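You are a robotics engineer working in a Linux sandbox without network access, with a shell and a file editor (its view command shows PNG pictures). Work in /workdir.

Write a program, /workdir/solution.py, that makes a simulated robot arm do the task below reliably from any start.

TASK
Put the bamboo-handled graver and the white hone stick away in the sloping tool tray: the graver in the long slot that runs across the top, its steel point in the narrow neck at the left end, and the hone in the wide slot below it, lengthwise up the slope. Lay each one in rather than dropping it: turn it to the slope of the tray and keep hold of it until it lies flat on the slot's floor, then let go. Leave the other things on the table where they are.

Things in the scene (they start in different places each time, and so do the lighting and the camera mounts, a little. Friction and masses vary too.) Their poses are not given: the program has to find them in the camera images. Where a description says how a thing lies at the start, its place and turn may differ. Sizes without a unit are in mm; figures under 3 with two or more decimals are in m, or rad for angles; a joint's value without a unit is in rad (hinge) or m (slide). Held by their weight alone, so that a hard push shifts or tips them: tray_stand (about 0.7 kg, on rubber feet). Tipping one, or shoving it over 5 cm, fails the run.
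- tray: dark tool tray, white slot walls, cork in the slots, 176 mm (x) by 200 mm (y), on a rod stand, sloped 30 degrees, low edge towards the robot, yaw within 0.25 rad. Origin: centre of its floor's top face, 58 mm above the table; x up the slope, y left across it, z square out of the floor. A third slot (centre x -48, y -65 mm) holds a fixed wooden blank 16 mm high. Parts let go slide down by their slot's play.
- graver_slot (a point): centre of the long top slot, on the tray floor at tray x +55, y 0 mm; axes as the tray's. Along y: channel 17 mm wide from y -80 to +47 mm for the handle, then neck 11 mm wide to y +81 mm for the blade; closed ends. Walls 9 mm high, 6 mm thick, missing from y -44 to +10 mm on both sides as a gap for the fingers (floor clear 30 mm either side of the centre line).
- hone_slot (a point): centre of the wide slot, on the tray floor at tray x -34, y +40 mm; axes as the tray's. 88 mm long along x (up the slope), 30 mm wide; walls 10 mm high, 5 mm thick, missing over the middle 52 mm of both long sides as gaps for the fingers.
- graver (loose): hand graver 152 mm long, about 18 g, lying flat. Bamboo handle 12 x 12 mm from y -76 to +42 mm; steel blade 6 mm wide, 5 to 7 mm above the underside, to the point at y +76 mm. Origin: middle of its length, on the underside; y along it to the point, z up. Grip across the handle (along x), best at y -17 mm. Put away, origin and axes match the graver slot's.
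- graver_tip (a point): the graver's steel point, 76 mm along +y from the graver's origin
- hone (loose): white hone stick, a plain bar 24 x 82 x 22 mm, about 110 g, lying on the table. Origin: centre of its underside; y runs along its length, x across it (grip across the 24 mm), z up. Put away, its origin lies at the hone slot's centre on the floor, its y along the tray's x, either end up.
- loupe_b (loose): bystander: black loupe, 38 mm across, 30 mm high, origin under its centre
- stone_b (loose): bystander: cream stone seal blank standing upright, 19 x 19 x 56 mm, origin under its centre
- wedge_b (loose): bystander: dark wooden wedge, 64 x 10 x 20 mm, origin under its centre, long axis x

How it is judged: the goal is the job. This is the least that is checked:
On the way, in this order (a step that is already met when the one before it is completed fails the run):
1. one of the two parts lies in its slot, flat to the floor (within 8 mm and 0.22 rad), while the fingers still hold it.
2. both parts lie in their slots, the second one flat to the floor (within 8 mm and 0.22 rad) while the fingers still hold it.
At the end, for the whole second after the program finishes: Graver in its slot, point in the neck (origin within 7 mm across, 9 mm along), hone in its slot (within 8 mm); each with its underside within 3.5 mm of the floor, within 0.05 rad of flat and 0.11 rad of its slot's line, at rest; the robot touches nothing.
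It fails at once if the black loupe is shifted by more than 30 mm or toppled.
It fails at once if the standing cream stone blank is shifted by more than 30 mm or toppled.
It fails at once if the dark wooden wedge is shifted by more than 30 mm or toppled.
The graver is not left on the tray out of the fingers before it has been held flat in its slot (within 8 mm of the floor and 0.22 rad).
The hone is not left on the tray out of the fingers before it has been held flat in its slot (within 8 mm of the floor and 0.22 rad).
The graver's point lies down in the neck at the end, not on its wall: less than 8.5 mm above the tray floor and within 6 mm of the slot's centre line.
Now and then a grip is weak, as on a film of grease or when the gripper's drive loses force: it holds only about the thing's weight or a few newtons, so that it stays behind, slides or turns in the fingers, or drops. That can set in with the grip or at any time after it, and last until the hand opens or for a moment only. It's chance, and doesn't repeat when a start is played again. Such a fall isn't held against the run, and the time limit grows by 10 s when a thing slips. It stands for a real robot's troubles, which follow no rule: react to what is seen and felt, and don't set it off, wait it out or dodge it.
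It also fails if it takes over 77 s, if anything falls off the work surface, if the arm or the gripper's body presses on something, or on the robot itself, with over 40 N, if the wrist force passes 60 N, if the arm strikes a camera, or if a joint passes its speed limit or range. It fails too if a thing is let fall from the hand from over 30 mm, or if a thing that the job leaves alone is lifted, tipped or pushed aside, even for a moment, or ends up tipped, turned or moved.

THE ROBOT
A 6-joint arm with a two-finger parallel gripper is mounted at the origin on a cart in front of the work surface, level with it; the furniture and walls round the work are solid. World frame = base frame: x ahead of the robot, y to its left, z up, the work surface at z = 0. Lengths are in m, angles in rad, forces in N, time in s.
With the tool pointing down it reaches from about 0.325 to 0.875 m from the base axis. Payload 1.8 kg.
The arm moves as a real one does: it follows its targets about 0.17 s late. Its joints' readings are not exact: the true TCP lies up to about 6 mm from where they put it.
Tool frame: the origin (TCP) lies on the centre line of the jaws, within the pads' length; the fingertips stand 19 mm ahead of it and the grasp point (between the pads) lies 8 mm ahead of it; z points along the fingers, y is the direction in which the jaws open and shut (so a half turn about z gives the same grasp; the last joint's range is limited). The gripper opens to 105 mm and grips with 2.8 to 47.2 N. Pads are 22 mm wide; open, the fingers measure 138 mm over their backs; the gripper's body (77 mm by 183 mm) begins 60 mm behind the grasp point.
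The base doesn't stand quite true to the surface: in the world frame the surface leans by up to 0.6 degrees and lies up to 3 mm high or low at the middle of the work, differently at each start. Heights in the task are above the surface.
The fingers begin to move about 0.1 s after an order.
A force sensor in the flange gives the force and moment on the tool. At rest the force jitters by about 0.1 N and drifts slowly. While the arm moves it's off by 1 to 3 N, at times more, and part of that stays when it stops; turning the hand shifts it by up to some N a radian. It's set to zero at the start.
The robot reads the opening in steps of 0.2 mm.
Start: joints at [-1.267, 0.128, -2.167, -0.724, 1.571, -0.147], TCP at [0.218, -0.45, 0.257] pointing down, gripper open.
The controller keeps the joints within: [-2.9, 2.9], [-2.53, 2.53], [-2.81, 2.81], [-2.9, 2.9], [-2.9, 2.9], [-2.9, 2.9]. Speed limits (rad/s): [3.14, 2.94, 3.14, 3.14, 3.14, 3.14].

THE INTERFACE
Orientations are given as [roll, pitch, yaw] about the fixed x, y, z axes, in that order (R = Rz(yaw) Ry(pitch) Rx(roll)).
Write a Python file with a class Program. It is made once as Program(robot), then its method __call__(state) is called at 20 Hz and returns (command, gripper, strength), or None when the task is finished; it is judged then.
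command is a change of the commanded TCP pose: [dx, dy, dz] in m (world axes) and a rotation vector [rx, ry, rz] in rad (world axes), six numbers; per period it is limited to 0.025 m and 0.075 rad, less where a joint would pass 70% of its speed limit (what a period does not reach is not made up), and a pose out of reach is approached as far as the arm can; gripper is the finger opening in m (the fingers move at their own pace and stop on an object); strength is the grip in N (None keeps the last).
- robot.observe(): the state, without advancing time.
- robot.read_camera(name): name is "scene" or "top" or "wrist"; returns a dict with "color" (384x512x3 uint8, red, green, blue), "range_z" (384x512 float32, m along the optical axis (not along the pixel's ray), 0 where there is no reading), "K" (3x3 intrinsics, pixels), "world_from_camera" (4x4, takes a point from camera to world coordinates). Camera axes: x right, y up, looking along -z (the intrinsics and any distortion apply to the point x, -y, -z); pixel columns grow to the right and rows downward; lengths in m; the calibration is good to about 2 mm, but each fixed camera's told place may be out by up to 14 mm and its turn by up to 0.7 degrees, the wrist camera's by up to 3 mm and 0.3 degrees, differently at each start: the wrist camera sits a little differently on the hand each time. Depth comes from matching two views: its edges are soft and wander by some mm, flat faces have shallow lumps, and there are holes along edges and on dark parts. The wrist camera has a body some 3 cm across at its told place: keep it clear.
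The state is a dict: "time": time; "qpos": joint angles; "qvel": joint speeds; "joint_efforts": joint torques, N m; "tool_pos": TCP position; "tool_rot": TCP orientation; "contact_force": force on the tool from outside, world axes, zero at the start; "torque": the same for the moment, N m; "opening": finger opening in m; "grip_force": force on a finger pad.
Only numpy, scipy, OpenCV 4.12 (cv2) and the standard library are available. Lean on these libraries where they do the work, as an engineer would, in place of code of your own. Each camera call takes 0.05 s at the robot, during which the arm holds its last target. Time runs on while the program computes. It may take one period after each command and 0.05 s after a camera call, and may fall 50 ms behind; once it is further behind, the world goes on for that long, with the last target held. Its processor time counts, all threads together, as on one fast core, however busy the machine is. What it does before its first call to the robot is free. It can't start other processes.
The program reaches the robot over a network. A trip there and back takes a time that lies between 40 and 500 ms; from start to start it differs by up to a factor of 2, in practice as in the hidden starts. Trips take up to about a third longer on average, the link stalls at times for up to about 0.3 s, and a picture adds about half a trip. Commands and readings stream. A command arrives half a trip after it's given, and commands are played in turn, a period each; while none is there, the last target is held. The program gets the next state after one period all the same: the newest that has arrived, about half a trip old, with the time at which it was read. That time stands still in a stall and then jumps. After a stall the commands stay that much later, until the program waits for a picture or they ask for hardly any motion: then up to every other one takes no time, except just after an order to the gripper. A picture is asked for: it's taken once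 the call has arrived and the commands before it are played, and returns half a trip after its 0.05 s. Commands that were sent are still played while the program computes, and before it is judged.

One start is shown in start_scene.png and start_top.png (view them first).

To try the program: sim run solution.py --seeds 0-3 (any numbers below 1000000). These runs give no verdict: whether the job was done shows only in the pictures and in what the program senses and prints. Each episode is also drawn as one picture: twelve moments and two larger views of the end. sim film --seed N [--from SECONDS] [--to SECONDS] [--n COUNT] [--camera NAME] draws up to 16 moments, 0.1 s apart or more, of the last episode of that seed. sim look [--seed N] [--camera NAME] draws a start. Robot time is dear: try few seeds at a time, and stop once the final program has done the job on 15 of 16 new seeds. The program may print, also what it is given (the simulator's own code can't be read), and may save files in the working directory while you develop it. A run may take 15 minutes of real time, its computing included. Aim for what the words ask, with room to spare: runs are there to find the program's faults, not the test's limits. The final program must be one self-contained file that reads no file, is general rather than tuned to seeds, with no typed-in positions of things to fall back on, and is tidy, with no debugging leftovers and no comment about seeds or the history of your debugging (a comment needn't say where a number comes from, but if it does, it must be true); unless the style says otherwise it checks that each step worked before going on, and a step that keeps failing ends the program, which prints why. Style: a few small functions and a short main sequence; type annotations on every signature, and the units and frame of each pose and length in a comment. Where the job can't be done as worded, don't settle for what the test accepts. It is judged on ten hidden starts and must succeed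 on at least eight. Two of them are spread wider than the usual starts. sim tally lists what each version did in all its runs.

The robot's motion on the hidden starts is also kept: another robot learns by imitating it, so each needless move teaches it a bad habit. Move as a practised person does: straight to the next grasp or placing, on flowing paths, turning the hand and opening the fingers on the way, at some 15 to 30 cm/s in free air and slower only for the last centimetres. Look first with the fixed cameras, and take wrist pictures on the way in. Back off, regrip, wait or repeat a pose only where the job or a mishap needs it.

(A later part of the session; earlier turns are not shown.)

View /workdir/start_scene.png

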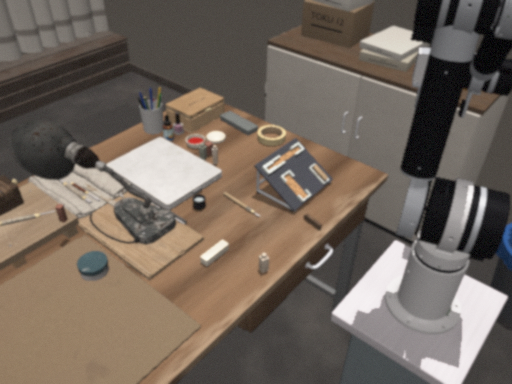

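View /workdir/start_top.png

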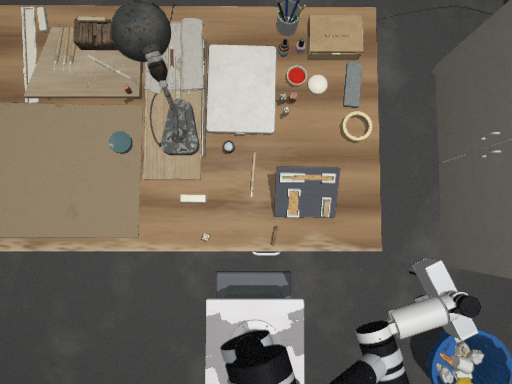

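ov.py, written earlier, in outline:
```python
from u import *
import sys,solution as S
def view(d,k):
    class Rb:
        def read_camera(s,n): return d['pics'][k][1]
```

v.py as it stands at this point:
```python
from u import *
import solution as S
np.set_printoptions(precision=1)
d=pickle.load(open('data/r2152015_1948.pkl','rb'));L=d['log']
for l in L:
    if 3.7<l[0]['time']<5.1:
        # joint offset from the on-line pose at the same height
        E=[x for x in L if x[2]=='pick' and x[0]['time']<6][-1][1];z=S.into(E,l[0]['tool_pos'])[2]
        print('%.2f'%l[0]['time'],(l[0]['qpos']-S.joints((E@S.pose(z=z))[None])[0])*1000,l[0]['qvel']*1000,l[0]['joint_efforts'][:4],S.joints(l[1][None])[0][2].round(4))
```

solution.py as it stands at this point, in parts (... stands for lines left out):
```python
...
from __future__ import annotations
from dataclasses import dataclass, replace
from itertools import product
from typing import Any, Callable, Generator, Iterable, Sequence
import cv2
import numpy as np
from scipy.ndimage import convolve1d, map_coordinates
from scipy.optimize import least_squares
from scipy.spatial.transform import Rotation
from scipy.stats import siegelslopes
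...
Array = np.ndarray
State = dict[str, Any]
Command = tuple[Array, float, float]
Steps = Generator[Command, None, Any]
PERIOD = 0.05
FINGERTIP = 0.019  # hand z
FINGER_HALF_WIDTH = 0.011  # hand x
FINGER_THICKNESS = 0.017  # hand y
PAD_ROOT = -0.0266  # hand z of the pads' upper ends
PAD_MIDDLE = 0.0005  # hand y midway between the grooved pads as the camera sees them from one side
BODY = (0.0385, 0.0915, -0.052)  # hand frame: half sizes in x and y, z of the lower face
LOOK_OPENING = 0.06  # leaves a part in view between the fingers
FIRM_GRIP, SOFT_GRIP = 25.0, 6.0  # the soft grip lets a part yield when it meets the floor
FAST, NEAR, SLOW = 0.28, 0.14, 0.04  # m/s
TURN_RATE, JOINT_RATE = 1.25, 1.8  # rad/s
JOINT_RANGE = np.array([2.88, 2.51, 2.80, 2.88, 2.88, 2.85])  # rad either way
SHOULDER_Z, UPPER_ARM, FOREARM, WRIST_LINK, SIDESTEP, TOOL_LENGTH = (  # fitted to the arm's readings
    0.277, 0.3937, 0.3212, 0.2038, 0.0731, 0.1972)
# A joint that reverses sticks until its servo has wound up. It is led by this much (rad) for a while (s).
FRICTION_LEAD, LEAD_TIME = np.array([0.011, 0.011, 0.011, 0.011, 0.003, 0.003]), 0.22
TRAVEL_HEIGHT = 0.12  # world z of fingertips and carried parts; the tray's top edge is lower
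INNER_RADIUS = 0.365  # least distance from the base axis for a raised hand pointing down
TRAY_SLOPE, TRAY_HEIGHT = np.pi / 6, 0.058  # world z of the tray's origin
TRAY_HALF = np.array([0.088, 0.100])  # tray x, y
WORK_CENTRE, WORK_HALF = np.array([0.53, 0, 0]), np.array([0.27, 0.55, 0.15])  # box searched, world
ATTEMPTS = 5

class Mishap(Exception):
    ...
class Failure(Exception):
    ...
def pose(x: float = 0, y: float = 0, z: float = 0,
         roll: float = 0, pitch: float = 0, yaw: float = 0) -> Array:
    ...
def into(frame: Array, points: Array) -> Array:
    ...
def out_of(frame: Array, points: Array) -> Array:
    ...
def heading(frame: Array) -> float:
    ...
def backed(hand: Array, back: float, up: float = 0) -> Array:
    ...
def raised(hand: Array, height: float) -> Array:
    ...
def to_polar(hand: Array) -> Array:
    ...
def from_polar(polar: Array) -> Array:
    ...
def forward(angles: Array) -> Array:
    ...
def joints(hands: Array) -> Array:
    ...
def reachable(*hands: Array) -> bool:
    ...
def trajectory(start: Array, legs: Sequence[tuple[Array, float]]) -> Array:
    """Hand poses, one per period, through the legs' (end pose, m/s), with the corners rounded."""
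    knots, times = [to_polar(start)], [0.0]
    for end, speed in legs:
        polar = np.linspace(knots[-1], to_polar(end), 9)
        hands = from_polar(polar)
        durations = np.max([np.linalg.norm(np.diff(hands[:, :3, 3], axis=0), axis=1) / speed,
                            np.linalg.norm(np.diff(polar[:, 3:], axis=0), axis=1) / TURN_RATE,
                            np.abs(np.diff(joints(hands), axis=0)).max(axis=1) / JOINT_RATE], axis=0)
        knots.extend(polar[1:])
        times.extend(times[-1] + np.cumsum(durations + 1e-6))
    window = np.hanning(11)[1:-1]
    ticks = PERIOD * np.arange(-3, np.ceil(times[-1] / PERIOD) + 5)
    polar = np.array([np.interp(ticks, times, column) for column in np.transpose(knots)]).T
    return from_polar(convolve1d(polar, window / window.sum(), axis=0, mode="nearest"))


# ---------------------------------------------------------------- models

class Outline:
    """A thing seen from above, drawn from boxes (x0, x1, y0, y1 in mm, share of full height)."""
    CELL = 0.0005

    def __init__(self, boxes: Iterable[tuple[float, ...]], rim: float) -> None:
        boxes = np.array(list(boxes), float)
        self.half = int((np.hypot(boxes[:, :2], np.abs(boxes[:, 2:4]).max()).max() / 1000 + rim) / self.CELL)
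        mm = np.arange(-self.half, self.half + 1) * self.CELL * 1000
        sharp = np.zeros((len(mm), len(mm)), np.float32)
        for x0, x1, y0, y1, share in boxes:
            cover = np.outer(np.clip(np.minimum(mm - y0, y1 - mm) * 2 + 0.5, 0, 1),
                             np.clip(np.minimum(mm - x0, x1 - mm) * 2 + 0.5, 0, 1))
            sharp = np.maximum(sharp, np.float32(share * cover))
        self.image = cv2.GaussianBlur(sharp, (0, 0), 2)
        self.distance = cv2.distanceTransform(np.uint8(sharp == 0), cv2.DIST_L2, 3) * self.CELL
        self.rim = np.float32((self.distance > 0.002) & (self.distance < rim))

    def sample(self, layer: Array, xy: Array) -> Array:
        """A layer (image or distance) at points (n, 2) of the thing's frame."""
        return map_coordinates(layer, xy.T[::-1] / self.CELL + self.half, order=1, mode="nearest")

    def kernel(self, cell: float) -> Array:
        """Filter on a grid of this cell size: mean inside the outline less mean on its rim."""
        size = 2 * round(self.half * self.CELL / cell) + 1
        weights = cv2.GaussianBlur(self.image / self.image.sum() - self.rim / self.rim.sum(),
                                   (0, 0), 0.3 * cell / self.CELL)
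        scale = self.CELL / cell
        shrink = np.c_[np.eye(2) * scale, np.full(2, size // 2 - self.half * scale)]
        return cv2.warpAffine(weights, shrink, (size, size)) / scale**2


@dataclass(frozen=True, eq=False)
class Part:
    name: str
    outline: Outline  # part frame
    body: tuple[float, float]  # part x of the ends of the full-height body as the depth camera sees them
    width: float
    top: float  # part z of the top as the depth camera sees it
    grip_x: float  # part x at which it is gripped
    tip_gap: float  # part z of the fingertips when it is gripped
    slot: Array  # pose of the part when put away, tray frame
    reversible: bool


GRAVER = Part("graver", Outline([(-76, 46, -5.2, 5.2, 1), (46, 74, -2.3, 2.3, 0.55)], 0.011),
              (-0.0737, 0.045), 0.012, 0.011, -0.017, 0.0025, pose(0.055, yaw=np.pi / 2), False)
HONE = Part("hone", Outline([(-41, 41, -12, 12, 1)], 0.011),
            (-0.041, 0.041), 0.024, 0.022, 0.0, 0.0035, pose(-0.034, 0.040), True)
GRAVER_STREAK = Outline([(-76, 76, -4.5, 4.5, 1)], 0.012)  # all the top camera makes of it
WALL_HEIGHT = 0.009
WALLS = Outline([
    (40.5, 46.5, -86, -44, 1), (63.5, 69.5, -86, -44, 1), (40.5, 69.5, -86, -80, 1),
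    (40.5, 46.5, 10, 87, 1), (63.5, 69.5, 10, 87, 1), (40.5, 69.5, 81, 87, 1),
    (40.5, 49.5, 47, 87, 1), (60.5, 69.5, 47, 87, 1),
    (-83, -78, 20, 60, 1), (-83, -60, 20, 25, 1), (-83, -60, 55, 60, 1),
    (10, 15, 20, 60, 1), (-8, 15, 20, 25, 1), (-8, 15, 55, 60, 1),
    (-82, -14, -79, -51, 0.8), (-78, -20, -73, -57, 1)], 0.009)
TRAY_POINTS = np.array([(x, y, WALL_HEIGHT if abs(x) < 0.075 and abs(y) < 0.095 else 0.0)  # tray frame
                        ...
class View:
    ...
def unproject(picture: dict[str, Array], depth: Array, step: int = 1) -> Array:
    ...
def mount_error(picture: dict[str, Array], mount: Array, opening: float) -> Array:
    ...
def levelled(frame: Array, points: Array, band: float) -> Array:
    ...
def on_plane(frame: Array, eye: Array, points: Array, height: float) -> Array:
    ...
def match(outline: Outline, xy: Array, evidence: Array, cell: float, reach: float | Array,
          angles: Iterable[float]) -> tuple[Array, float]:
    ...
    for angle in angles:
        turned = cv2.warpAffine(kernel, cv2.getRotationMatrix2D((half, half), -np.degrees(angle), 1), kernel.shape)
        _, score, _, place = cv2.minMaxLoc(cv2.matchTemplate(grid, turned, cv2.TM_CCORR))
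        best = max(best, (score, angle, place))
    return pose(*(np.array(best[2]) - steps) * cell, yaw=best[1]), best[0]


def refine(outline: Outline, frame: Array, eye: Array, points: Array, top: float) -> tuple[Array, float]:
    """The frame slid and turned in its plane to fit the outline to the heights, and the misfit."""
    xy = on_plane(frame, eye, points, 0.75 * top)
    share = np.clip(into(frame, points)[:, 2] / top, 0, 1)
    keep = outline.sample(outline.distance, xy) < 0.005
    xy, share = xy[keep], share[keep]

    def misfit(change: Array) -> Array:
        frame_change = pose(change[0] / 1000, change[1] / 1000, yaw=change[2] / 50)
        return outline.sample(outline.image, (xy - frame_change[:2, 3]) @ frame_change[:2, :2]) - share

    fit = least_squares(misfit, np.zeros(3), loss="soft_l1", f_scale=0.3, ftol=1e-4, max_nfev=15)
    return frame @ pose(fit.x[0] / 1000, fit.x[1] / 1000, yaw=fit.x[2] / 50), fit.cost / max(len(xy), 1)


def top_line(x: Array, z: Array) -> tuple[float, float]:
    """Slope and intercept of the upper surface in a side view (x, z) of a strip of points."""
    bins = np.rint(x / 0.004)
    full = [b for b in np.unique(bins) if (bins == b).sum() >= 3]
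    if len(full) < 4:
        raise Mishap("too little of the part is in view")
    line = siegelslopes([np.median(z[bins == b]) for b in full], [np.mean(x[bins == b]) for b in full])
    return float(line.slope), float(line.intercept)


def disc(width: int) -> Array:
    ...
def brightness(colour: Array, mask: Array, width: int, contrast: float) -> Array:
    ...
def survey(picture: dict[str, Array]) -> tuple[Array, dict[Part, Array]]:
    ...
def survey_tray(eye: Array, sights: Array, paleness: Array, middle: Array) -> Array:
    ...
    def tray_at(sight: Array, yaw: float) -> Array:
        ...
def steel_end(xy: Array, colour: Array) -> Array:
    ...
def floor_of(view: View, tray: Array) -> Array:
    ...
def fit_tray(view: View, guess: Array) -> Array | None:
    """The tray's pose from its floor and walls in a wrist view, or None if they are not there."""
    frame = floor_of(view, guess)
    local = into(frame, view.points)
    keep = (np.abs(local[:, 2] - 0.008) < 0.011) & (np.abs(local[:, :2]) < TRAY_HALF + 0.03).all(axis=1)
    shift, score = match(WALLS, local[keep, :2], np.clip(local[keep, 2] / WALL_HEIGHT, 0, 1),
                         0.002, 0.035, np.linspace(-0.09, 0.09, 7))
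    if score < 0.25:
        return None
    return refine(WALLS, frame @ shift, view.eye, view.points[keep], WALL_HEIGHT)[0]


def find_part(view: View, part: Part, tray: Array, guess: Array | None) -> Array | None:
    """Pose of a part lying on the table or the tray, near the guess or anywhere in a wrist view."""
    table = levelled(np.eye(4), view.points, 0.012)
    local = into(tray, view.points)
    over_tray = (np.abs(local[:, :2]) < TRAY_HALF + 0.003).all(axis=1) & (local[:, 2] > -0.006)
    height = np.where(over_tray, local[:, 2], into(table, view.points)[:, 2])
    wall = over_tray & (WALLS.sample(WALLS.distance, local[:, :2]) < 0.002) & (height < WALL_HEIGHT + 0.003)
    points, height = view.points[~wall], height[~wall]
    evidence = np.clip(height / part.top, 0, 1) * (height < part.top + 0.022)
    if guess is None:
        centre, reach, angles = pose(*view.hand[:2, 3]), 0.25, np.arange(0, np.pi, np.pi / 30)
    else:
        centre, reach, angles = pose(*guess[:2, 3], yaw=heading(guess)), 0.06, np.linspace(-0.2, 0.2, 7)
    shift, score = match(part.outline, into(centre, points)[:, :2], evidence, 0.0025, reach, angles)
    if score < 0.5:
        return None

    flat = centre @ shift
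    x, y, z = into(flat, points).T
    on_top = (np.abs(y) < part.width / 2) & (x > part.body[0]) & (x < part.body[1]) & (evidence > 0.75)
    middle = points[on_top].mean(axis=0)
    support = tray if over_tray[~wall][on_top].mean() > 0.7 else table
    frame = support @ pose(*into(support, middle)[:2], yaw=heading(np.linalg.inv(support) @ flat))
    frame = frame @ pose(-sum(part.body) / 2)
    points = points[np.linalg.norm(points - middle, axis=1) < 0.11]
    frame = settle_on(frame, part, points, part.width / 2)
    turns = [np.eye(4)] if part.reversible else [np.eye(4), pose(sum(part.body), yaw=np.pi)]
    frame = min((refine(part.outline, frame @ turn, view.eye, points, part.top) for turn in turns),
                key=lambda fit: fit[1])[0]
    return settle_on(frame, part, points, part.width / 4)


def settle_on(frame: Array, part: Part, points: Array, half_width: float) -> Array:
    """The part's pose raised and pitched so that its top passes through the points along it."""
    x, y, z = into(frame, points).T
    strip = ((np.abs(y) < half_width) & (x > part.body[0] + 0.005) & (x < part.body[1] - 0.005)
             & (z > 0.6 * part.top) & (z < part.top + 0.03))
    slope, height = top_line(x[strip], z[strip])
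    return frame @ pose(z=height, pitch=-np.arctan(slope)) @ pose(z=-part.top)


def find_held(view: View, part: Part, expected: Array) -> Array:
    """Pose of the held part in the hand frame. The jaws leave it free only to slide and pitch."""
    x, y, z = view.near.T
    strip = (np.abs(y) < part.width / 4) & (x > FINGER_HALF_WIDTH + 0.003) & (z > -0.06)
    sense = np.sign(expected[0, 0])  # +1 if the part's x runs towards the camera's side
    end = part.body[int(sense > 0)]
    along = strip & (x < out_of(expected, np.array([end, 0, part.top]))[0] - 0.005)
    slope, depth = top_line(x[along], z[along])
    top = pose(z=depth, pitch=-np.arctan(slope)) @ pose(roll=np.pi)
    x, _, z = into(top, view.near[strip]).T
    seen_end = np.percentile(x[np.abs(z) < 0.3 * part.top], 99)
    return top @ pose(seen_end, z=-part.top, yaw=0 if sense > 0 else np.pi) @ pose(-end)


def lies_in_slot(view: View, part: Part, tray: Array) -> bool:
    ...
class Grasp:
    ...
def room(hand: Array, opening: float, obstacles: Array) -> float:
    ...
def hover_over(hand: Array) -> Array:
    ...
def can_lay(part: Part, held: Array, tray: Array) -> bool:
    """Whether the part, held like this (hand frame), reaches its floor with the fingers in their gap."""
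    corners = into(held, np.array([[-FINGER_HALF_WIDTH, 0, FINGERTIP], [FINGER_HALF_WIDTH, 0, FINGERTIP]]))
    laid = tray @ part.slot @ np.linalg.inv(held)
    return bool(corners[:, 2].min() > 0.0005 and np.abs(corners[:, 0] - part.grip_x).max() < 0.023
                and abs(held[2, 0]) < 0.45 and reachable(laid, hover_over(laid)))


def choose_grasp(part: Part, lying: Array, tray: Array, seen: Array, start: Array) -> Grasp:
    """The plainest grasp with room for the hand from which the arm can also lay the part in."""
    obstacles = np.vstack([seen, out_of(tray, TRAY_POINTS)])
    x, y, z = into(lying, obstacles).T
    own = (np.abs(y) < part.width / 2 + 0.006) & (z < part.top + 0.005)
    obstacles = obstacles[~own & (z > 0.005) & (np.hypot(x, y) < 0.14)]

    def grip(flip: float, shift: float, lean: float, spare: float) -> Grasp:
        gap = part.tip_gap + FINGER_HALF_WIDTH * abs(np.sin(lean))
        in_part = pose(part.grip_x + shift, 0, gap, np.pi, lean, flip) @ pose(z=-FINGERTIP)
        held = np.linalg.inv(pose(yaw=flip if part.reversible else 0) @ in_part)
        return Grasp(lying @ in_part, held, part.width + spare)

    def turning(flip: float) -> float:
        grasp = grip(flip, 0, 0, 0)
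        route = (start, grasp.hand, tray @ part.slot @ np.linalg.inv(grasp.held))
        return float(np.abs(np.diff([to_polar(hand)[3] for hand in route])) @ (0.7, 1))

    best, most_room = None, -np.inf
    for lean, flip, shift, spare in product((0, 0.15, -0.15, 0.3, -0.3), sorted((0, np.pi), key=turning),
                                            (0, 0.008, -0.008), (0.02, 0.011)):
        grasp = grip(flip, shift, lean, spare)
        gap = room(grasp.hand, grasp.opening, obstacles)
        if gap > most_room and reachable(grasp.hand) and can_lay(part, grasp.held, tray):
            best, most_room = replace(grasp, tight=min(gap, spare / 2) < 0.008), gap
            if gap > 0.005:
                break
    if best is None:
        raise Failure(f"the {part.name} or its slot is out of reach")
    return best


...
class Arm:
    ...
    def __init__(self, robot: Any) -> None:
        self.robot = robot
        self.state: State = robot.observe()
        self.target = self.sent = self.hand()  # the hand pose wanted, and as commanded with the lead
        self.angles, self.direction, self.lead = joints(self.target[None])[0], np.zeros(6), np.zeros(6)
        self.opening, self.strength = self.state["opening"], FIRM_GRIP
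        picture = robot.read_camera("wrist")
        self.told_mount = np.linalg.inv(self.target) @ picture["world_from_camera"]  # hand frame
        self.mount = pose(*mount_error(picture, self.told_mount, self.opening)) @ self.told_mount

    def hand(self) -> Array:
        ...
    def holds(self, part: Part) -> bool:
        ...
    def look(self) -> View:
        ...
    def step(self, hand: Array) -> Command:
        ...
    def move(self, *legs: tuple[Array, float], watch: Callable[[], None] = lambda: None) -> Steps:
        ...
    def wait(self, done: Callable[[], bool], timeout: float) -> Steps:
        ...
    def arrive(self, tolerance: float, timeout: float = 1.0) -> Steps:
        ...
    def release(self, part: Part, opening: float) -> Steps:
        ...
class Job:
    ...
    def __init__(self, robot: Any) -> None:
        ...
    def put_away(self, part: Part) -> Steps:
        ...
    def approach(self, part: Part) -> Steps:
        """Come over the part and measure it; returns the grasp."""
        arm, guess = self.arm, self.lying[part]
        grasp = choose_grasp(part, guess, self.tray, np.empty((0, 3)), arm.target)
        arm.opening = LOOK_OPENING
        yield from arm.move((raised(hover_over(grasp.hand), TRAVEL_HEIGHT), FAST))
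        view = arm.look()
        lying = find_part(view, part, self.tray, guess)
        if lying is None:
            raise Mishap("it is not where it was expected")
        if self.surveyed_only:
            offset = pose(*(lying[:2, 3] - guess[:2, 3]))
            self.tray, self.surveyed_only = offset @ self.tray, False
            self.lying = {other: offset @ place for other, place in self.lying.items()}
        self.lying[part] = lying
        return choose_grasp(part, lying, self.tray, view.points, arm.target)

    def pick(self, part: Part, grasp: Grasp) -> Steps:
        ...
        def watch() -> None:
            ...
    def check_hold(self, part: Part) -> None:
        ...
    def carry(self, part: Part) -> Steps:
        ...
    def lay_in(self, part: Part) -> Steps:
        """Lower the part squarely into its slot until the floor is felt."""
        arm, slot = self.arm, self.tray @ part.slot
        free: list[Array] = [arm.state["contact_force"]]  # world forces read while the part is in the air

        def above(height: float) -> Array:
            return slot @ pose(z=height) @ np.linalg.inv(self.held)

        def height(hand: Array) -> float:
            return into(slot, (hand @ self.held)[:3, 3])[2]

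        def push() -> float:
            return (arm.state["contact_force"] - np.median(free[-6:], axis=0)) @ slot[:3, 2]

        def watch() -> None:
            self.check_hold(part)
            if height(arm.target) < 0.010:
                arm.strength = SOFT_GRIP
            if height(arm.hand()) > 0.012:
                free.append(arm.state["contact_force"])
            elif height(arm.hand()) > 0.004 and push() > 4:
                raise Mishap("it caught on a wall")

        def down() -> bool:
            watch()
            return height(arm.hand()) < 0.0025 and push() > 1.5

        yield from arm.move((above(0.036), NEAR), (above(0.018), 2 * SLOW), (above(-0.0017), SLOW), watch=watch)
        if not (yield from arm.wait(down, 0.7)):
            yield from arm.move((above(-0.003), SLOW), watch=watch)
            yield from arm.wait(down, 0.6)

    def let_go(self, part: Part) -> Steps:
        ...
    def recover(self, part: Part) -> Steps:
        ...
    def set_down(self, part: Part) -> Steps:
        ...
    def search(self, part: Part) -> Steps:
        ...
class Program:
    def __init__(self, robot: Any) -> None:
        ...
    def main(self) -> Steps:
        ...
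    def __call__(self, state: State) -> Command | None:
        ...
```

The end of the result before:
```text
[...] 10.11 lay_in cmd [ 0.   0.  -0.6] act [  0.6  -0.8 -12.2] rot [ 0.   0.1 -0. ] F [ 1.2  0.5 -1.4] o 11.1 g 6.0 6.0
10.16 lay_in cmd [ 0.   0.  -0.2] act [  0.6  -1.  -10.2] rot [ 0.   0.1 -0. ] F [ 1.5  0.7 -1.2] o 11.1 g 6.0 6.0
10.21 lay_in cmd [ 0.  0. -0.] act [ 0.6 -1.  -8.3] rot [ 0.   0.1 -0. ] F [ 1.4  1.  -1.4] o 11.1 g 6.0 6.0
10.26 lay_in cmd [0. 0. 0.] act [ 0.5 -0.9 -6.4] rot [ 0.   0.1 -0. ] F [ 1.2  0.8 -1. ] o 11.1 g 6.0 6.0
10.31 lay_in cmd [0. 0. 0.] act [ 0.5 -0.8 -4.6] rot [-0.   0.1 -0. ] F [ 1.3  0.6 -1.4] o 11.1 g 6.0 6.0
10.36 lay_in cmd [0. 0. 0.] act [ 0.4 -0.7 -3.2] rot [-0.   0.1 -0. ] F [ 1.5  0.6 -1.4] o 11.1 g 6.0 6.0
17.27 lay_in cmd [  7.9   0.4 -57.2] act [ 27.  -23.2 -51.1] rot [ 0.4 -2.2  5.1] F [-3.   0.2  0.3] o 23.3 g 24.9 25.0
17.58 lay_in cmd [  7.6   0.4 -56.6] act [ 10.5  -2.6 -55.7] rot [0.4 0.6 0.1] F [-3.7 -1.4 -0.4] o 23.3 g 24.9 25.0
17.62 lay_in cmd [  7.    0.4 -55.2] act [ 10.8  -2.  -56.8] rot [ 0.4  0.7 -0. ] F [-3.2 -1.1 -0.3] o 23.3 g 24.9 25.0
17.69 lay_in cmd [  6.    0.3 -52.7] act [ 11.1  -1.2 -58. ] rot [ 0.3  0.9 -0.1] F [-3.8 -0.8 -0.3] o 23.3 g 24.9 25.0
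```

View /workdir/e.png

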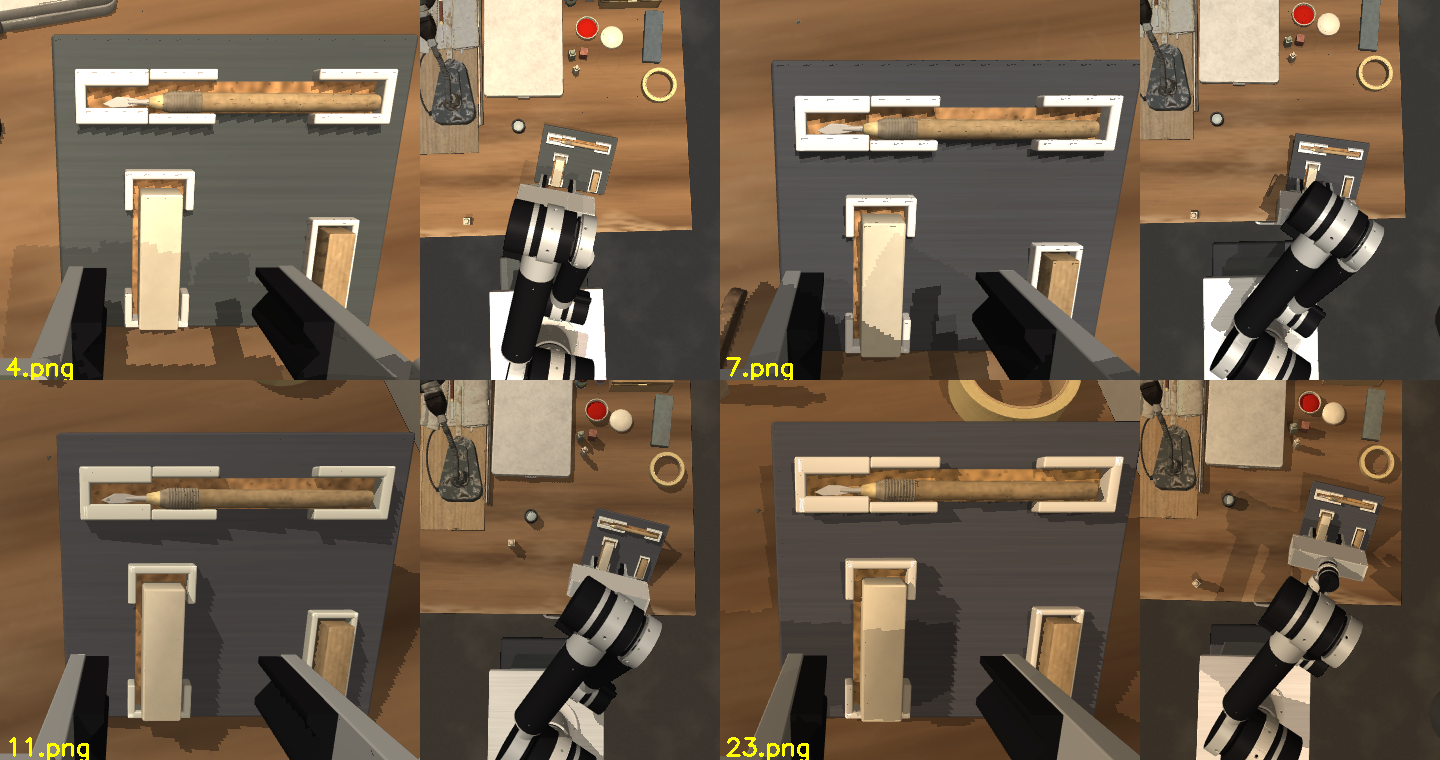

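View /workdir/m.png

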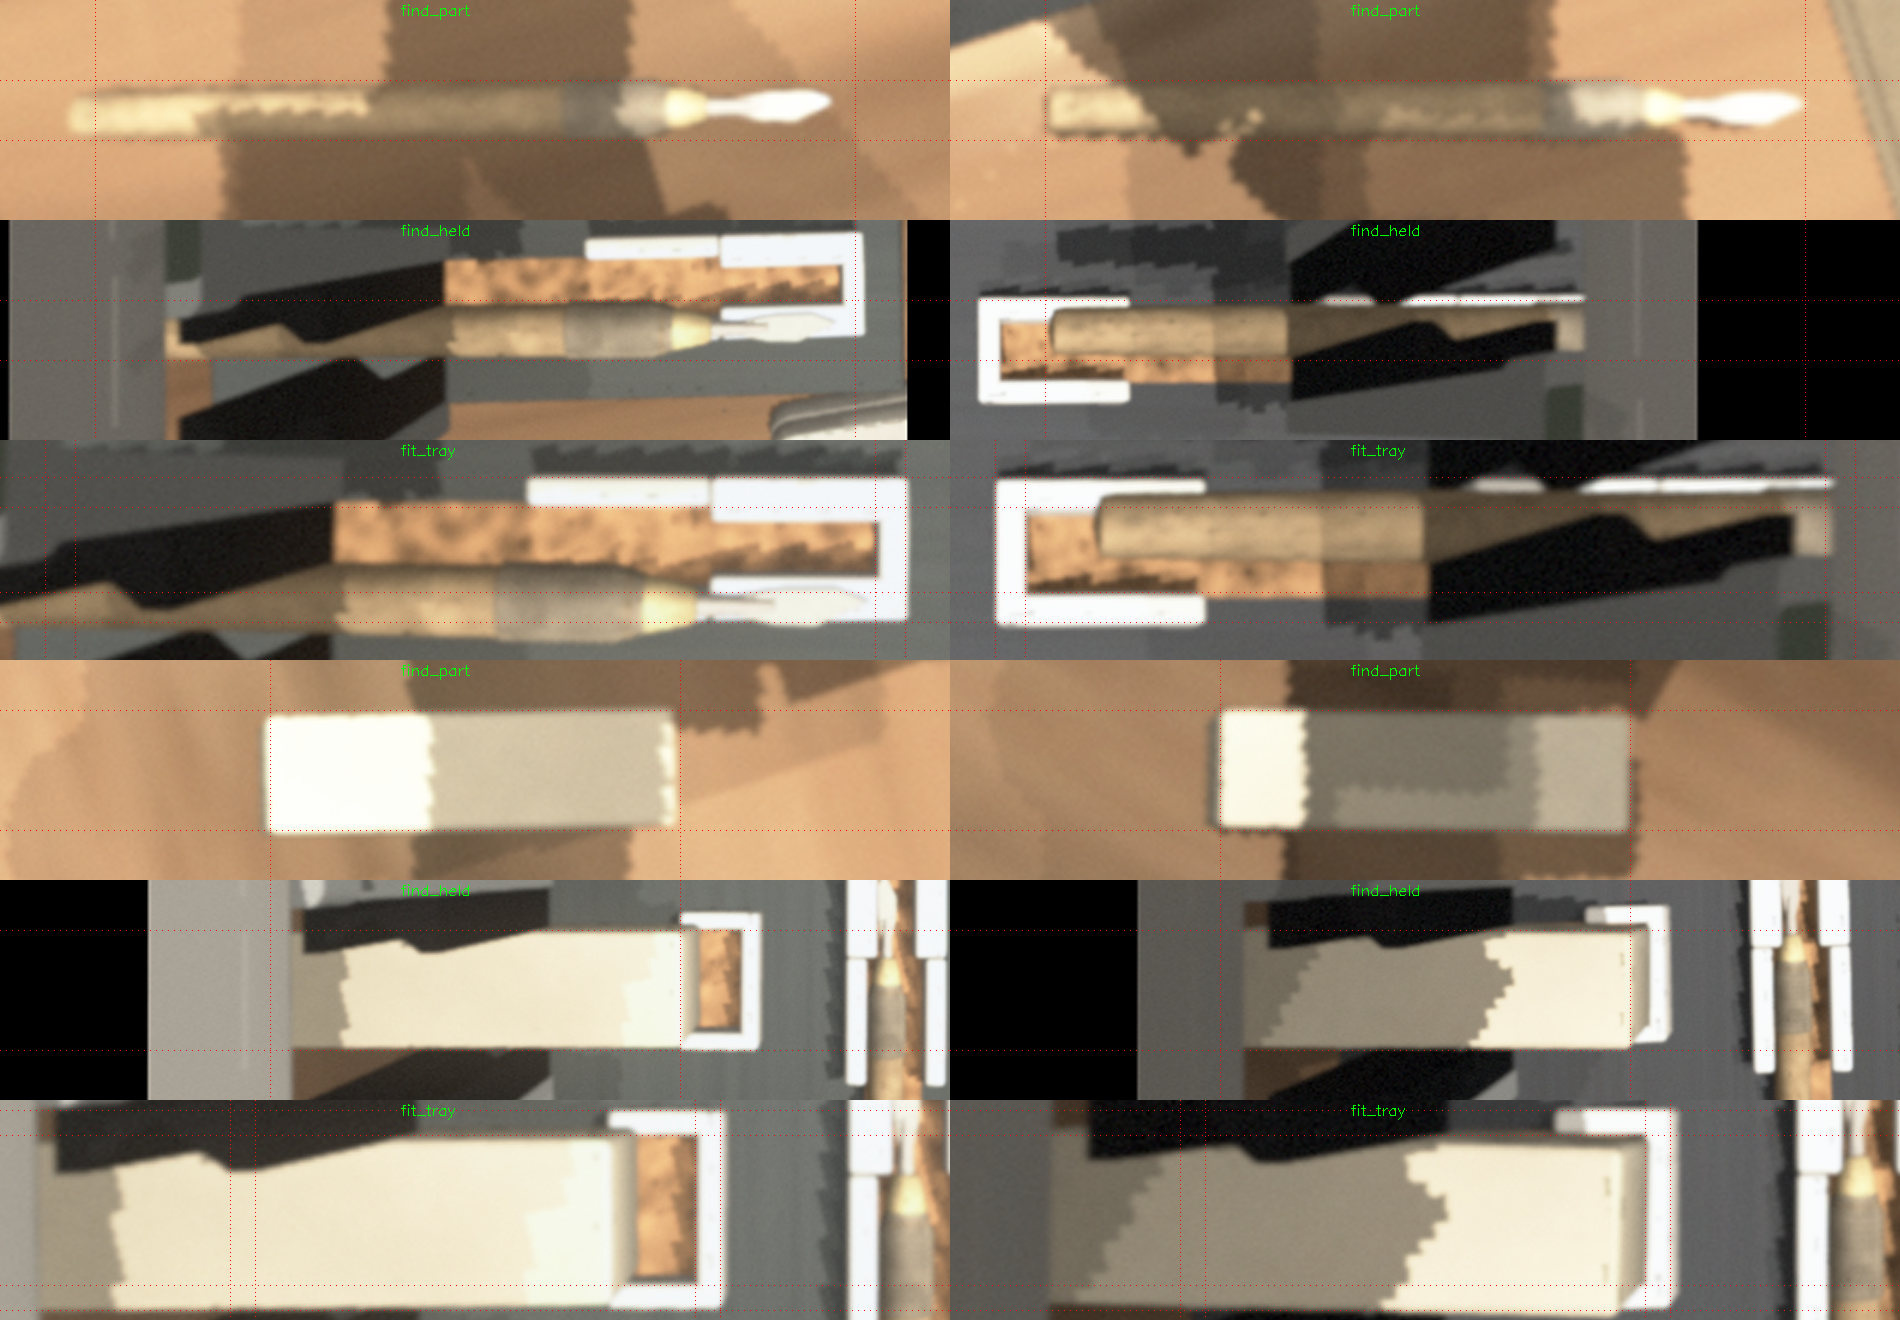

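```bash
cd /workdir; cat > v.py <<'E'
from ov import *
d=pickle.load(open('data/r2153088_2095.pkl','rb'))
name,t,k,a,r=[e for e in d['ev'] if e[0]=='find_part'][0]
v=view(d,k);o=S.refine
def rf(ou,fr,*x):
    q=o(ou,fr,*x);q2=o(ou,q[0],*x);f=lambda T:np.r_[(np.linalg.inv(r)@T)[:3,3]*1000,np.degrees(S.heading(np.linalg.inv(r)@T))]
    print(f(fr),f(q[0]),q[1],f(q2[0]),q2[1]);return q
S.refine=rf;S.find_part(v,S.GRAVER,a[1],a[2])
p=S.into(r,v.points);xy=S.on_plane(r,v.eye,v.points,.008);im=np.zeros((400,1900,3),'u1');c=cm(p[:,2][None],0,.014)[0]
for (x,y),cc in zip(xy,c):
    if abs(x)<.1 and abs(y)<.02: cv2.circle(im,(int(950+x*9000),int(200-y*9000)),6,cc.tolist(),-1)
im[:,950-76*9]=255;im[:,950+76*9]=255
cv2.imwrite('m.png',im)
E
python3 v.py
```

View /workdir/m.png

```text
[ 3.1319 -0.0872 -0.5414 -1.0804] [-0.0621 -0.     -0.5242  0.    ] 0.008735527505683176 [-3.5094  0.1021 -0.5057  0.4519] 0.006587394880785193
[-25.5626   0.454   -0.3869 178.9196] [-26.3757   0.4185  -0.3825 179.641 ] 0.014016223960538136 [-26.3757   0.4185  -0.3825 179.641 ] 0.014196998809451987
```

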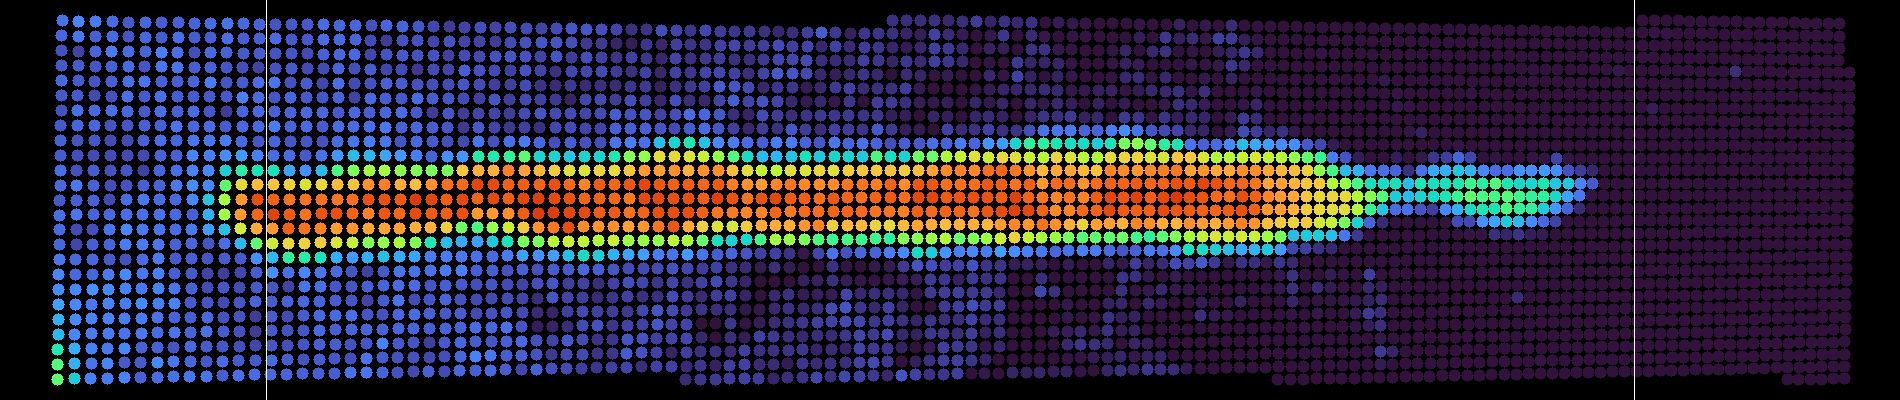

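```bash
cd /workdir; python3 - <<'E'
s=open('solution.py').read()
s=s.replace('self.half, order=1, mode="nearest")','self.half, float, order=1, mode="nearest")')
a=s.index("def refine(");b=s.index("def top_line")
s=s[:a]+'''def refine(outline: Outline, frame: Array, eye: Array, points: Array, top: float) -> tuple[Array, float]:
    """The frame slid and turned in its plane to fit the outline to the heights, and the misfit."""
    xy = on_plane(frame, eye, points, 0.75 * top)
    keep = outline.sample(outline.distance, xy) < outline.margin
    xy, share = xy[keep], np.clip(into(frame, points[keep])[:, 2] / top, 0, 1)

    def misfit(change: Array) -> Array:
        x, y, yaw = change
        turn = np.array([[np.cos(yaw), -np.sin(yaw)], [np.sin(yaw), np.cos(yaw)]])
        return outline.sample(outline.image, (xy - (x, y)) @ turn) - share

    fit = least_squares(misfit, np.zeros(3), x_scale=(0.003, 0.003, 0.05), loss="soft_l1", f_scale=0.3,
                        ftol=1e-4, max_nfev=20)
    return frame @ pose(*fit.x[:2], yaw=fit.x[2]), fit.cost / max(len(xy), 1)


'''+s[b:]
s=s.replace("rim: float) -> None:\n        boxes = np.array(list(boxes), float)","margin: float) -> None:\n        boxes, self.margin = np.array(list(boxes), float), margin  # margin: width of the clear rim round it")
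s=s.replace("/ 1000 + rim) / self.CELL","/ 1000 + margin) / self.CELL").replace("(self.distance < rim)","(self.distance < margin)")
s=s.replace("[(-76, 46, -5.2, 5.2, 1), (46, 74, -2.3, 2.3, 0.55)]","[(-75, 44, -5.2, 5.2, 1), (44, 52, -3.5, 3.5, 0.75), (52, 73, -2.3, 2.3, 0.55)]")
s=s.replace("(-0.0737, 0.045), 0.012, 0.011, -0.017, 0.0025,","(-0.0737, 0.0415), 0.012, 0.011, 0.015, -0.017, 0.0035,")
s=s.replace("0.024, 0.022, 0.0, 0.0035,","0.024, 0.022, 0.0, 0.0, 0.005,")
s=s.replace("    grip_x: float","    taper: float  # slope of that top along part x\n    grip_x: float")
s=s.replace("    return top @ pose(seen_end, z=-part.top, yaw=0 if sense > 0 else np.pi) @ pose(-end)",
"    middle = top @ pose(seen_end, yaw=0 if sense > 0 else np.pi) @ pose(-end)\n    return middle @ pose(pitch=part.taper) @ pose(z=-part.top)")
s=s.replace('''        self.target = self.sent = self.hand()  # the hand pose wanted, and as commanded with the lead
''','''        self.target = self.hand()  # the hand pose wanted
        self.sent = pose(z=START_SAG) @ self.target  # the hand pose commanded, with the friction lead
''').replace("TRAVEL_HEIGHT = 0.12","START_SAG = 0.0013  # how much lower the hand hangs at the start than it stops after coming down\nTRAVEL_HEIGHT = 0.12")
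s=s.replace("above(-0.0017)","above(-0.0006)").replace("above(-0.003)","above(-0.002)")
open('solution.py','w').write(s)
E
cat > re.py.txt <<'E'
E
cat > redo.py <<'E'
from ov import *
import time
np.set_printoptions(precision=1)
six=lambda T:np.r_[T[:3,3]*1000,np.degrees(R.from_matrix(T[:3,:3]).as_euler('xyz'))]
o=S.refine;cs=[]
def rf(*a):
    q=o(*a);cs.append(round(q[1]*1000,1));return q
S.refine=rf
om=S.match
def m(*a):
    q=om(*a);cs.append('s%.2f'%q[1]);return q
S.match=m
for f in sys.argv[1:]:
    d=pickle.load(open(f,'rb'));print(f)
    for name,t,k,a,r in d['ev']:
        if name=='choose_grasp' or r is None: continue
        v=view(d,k);cs.clear();t=time.process_time();part=S.GRAVER if isinstance(a[0],str) and a[0]=='graver' else S.HONE
        n=S.find_part(v,part,a[1],a[2]) if name=='find_part' else S.find_held(v,part,a[1]) if name=='find_held' else S.fit_tray(v,a[0])
        print('  ',name,six(np.linalg.inv(r)@n),*cs,'%.0fms'%((time.process_time()-t)*1e3))
E
rm re.py.txt; F="data/r2152015_1948.pkl data/r2152035_1946.pkl $(grep -o 'data/r.*pkl' out.txt)"; python3 redo.py $F; python3 ov.py data/r2153088_2095.pkl data/r2153092_2093.pkl
```

View /workdir/m.png

```text
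data/r2152015_1948.pkl
   find_part [-0.2 -0.  -0.1 -0.   0.2 -0.3] s0.68 6.8 10.0 44ms
   find_held [-2.5  0.   0.  -0.   0.9  0. ] 1ms
   fit_tray [ 0.1  0.2 -0.   0.   0.  -0.1] s0.40 7.5 21ms
   find_part [-0.5 -0.   0.   0.  -0.1 -0.5] s0.87 2.8 20ms
   find_held [-0. -0.  0. -0.  0.  0.] 1ms
   fit_tray [0.  0.5 0.  0.  0.  0. ] s0.53 21.6 24ms
data/r2152035_1946.pkl
   find_part [-0.6 -0.1  0.2  0.  -0.2 -0.2] s0.70 6.9 9.6 33ms
   find_held [-2.5  0.   0.  -0.   0.9  0. ] 1ms
   fit_tray [-0.6 -0.  -0.   0.   0.   0.5] s0.31 6.8 22ms
   find_part [ 0.6  0.1 -0.   0.   0.   0.4] s0.86 2.8 21ms
   find_held [ 0.  0. -0. -0.  0. -0.] 1ms
   fit_tray [0.3 0.3 0.  0.  0.  0.2] s0.54 23.3 24ms
data/r2153088_2095.pkl
   find_part [-4.7  0.2 -0.   0.  -0.   0.7] s0.64 10.5 11.6 35ms
   find_held [ 3.4  0.  -0.   0.   0.6 -0. ] 1ms
   fit_tray [-0.3  0.2  0.   0.   0.  -0.2] s0.57 4.9 22ms
   find_part [0.3 0.1 0.  0.  0.1 0.5] s0.87 1.7 18ms
   find_held [-0.  0.  0. -0.  0.  0.] 1ms
   fit_tray [-0.1  0.1  0.   0.   0.  -0.1] s0.55 22.1 24ms
data/r2153103_2092.pkl
   find_part [-0.9  0.2  0.1 -0.  -0.1  0.2] s0.71 9.3 11.7 35ms
   find_held [-0.2  0.   0.   0.   0.9  0. ] 1ms
   fit_tray [ 0.3  0.2  0.   0.   0.  -0. ] s0.33 6.7 20ms
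   find_part [ 1.   0.  -0.   0.  -0.1 -0.4] s0.86 2.9 18ms
   find_held [-0. -0.  0.  0.  0.  0.] 1ms
   fit_tray [-0.3  0.3  0.   0.   0.   0.1] s0.51 22.9 24ms
data/r2153092_2093.pkl
   find_part [-2.  -0.1  0.  -0.   0.2 -0.4] s0.68 8.9 11.5 33ms
   find_held [-0.2  0.   0.  -0.   0.9 -0. ] 1ms
   fit_tray [-0.4  0.5 -0.  -0.   0.   0.4] s0.38 7.2 20ms
   find_part [ 0.8  0.1 -0.   0.  -0.  -0.8] s0.85 3.3 19ms
   find_held [-0.  0.  0.  0.  0.  0.] 1ms
   fit_tray [-0.1  0.1  0.   0.   0.   0.1] s0.55 21.4 22ms
data/r2153097_2096.pkl
   find_part [ 0.1  0.   0.   0.  -0.   0.1] s0.68 6.8 10.3 38ms
   find_held [-0.2  0.   0.  -0.   0.9  0. ] 1ms
   fit_tray [ 0.3 -0.2  0.  -0.   0.   0. ] s0.37 6.5 21ms
   find_part [ 0.2  0.2 -0.  -0.   0.  -0.5] s0.87 3.4 19ms
   find_held [ 0. -0. -0.  0.  0. -0.] 1ms
   fit_tray [-0.3  0.4  0.   0.   0.   0.1] s0.54 23.3 23ms
```

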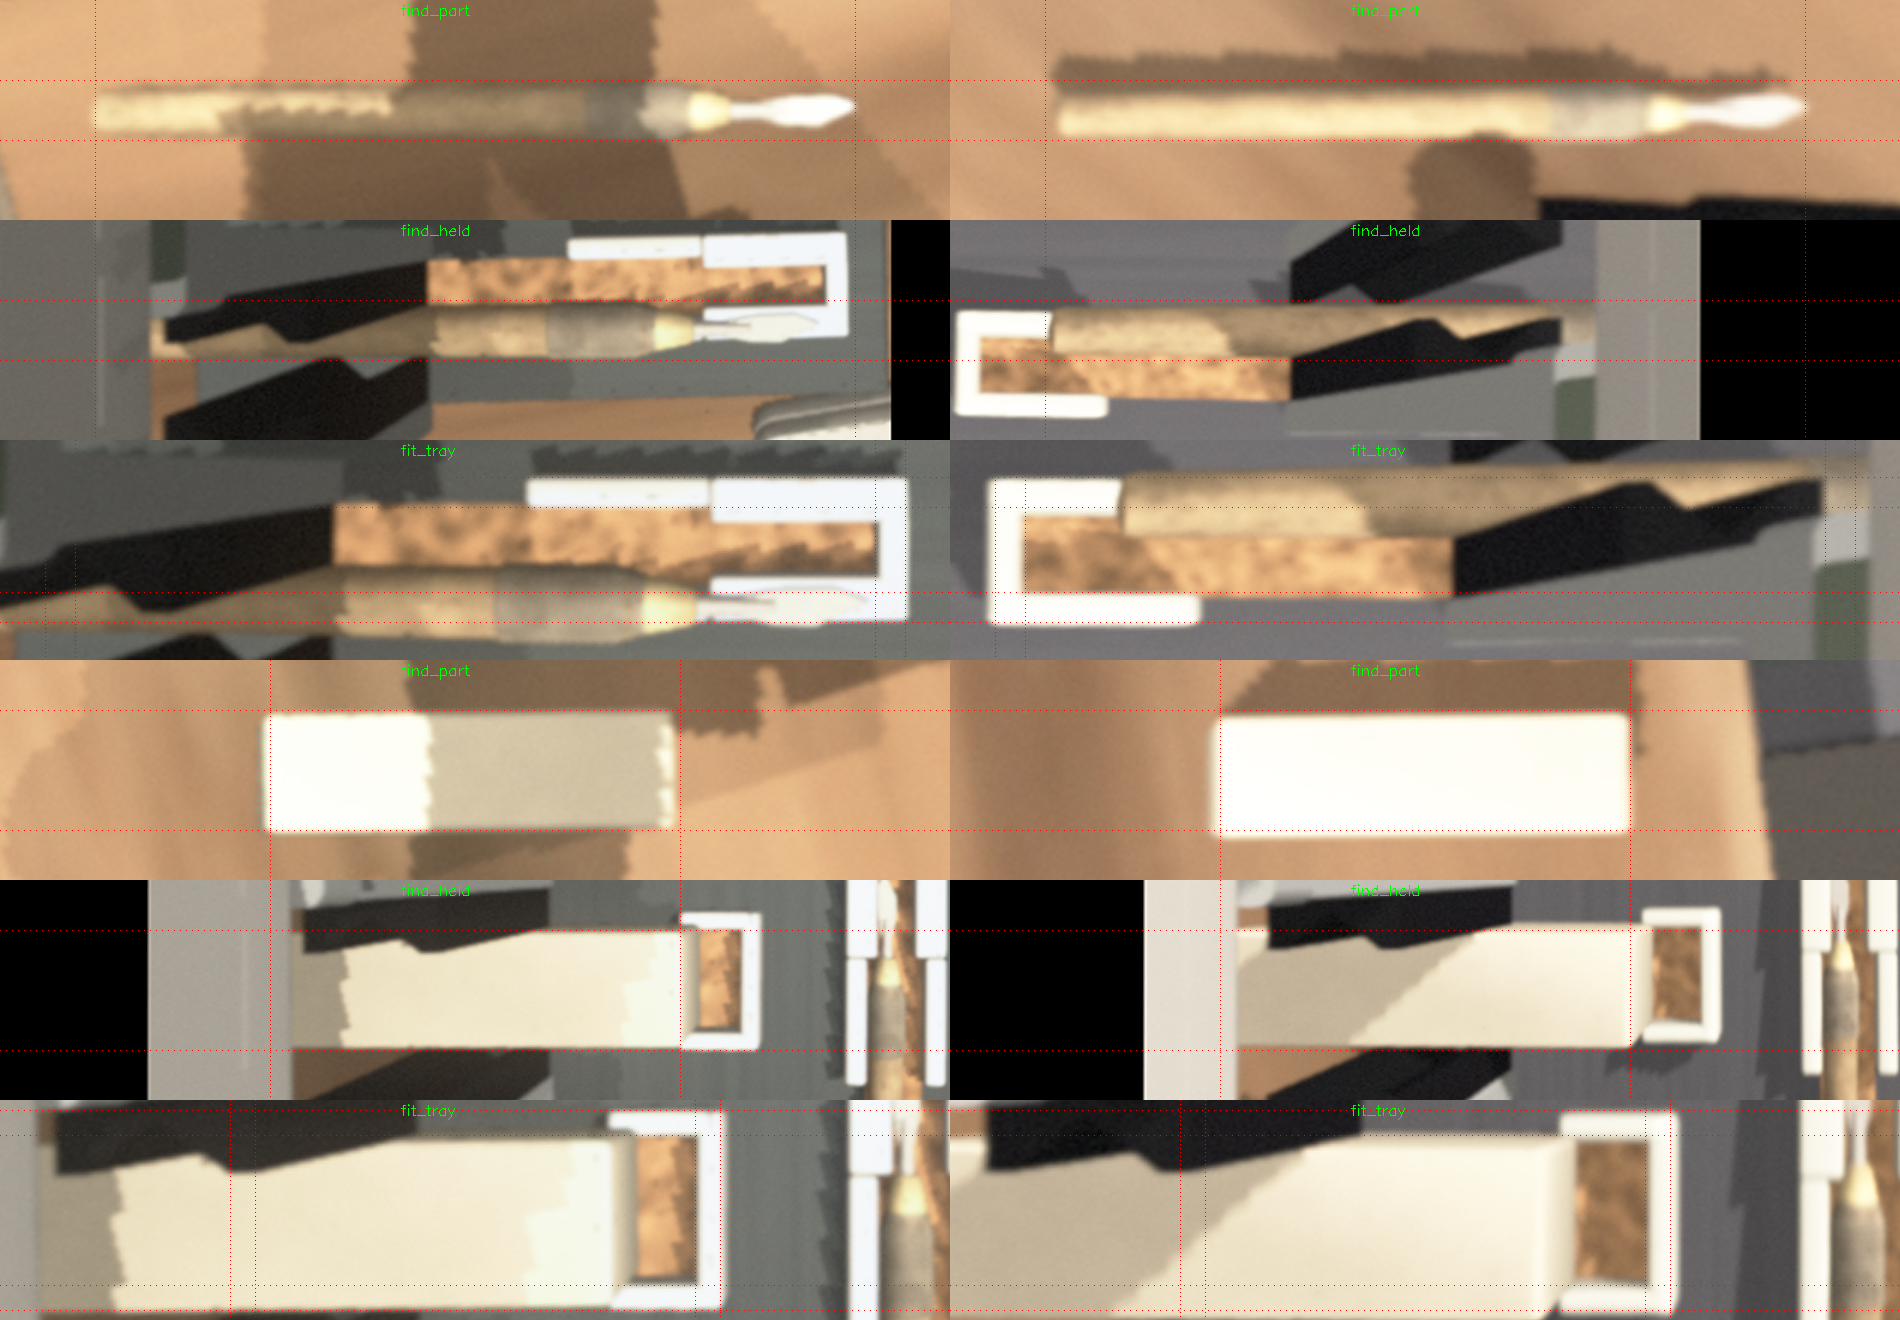

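```bash
cd /workdir; python3 - <<'E'
s=open('solution.py').read()
s=s.replace("(-0.0737, 0.0415)","(-0.0737, 0.048)")
s=s.replace("top: float) -> tuple[Array, float]:\n    \"\"\"The frame slid and turned in its plane to fit the outline to the heights, and the misfit.","top: float) -> Array:\n    \"\"\"The frame slid and turned in its plane to fit the outline to the points' heights.")
s=s.replace(", fit.cost / max(len(xy), 1)","").replace("view.points[keep], WALL_HEIGHT)[0]","view.points[keep], WALL_HEIGHT)")
a=s.index("    frame = settle_on(frame, part, points, part.width / 2)");b=s.index("def settle_on")
s=s[:a]+'''    frame = settle_on(frame, part, points, part.width / 2)
    if not part.reversible:
        frame = max(frame, frame @ pose(sum(part.body), yaw=np.pi), key=lambda way: blade_share(into(way, points)))
    frame = refine(part.outline, frame, view.eye, points, part.top)
    return settle_on(frame, part, points, part.width / 4)


def blade_share(points: Array) -> float:
    """Share of the points (graver frame) where its blade should be that have the blade's height."""
    x, y, z = points.T
    heights = z[(x > 0.055) & (x < 0.072) & (np.abs(y) < 0.003)]
    return (np.sum((heights > 0.0035) & (heights < 0.009)) + 1) / (len(heights) + 4)


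'''+s[b:]
open('solution.py','w').write(s)
s=open('redo.py').read()
s=s.replace("o=S.refine","o=S.blade_share").replace("q[1]*1000,1","float(q),2").replace("S.refine=rf","S.blade_share=rf")
open('redo.py','w').write(s)
E
F="data/r2152015_1948.pkl data/r2152035_1946.pkl $(grep -o 'data/r.*pkl' out.txt)"; python3 redo.py $F | grep find_part | sed -n '1~2p'
cat > v.py <<'E'
from ov import *
np.set_printoptions(precision=1)
for f in sys.argv[1:]:
    d=pickle.load(open(f,'rb'));E=[e for e in d['ev'] if e[0]=='fit_tray'];k=E[0][2];T=[S.fit_tray(view(d,j),E[0][4])@S.GRAVER.slot for j in (k,k+1,k+3,k+4)]
    # colour reference: same picture, white walls
    c=d['pics'][k][1];v=view(d,k);C=np.diag([1,-1,-1,1])@np.linalg.inv(v.hand@d['mount'][1]);tr=T[0]@np.linalg.inv(S.GRAVER.slot)
    print(f,[ (np.array([(np.linalg.inv(T[0])@t@S.pose(x))[1,3] for x in(-.076,.076)]+[(np.linalg.inv(T[0])@t)[0,3]])*1000) for t in T[1:]])
E
python3 v.py $F
```

```text
   find_part [-0.3 -0.  -0.   0.   0.1 -0.3] s0.68 0.89 0.02 29ms
   find_part [-0.5 -0.1  0.1 -0.  -0.1 -0.2] s0.70 0.58 0.02 25ms
   find_part [-4.3  0.2 -0.1  0.  -0.   0.6] s0.64 0.55 0.28 27ms
   find_part [-1.1  0.2  0.2 -0.  -0.2  0.1] s0.71 0.66 0.02 23ms
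   find_part [-2.  -0.1  0.  -0.   0.2 -0.4] s0.68 0.79 0.02 25ms
   find_part [ 0.   0.  -0.   0.   0.   0.2] s0.68 0.79 0.02 25ms
data/r2152015_1948.pkl [array([-0.3,  0.1,  0.2]), array([-0.1,  0.2,  1.4]), array([ 0.1, -0. ,  1.4])]
data/r2152035_1946.pkl [array([0. , 0.1, 0.3]), array([0.8, 0.7, 0.8]), array([0.4, 0.7, 1. ])]
data/r2153088_2095.pkl [array([-0.1, -0.1, -0.2]), array([-0.1, -0. ,  0.1]), array([ 0. , -0.1, -0. ])]
data/r2153103_2092.pkl [array([-0.1,  0.1,  0.3]), array([-0.7, -0.3,  0.6]), array([-0.4, -0.3,  0.3])]
data/r2153092_2093.pkl [array([-0.1, -0.3, -0.3]), array([-0.2, -0.1, -0.2]), array([-0.1, -0.3, -0.6])]
data/r2153097_2096.pkl [array([-0.2, -0.1, -0. ]), array([-0.5, -0.3, -0.4]), array([-0.4, -0.3, -0.4])]
```

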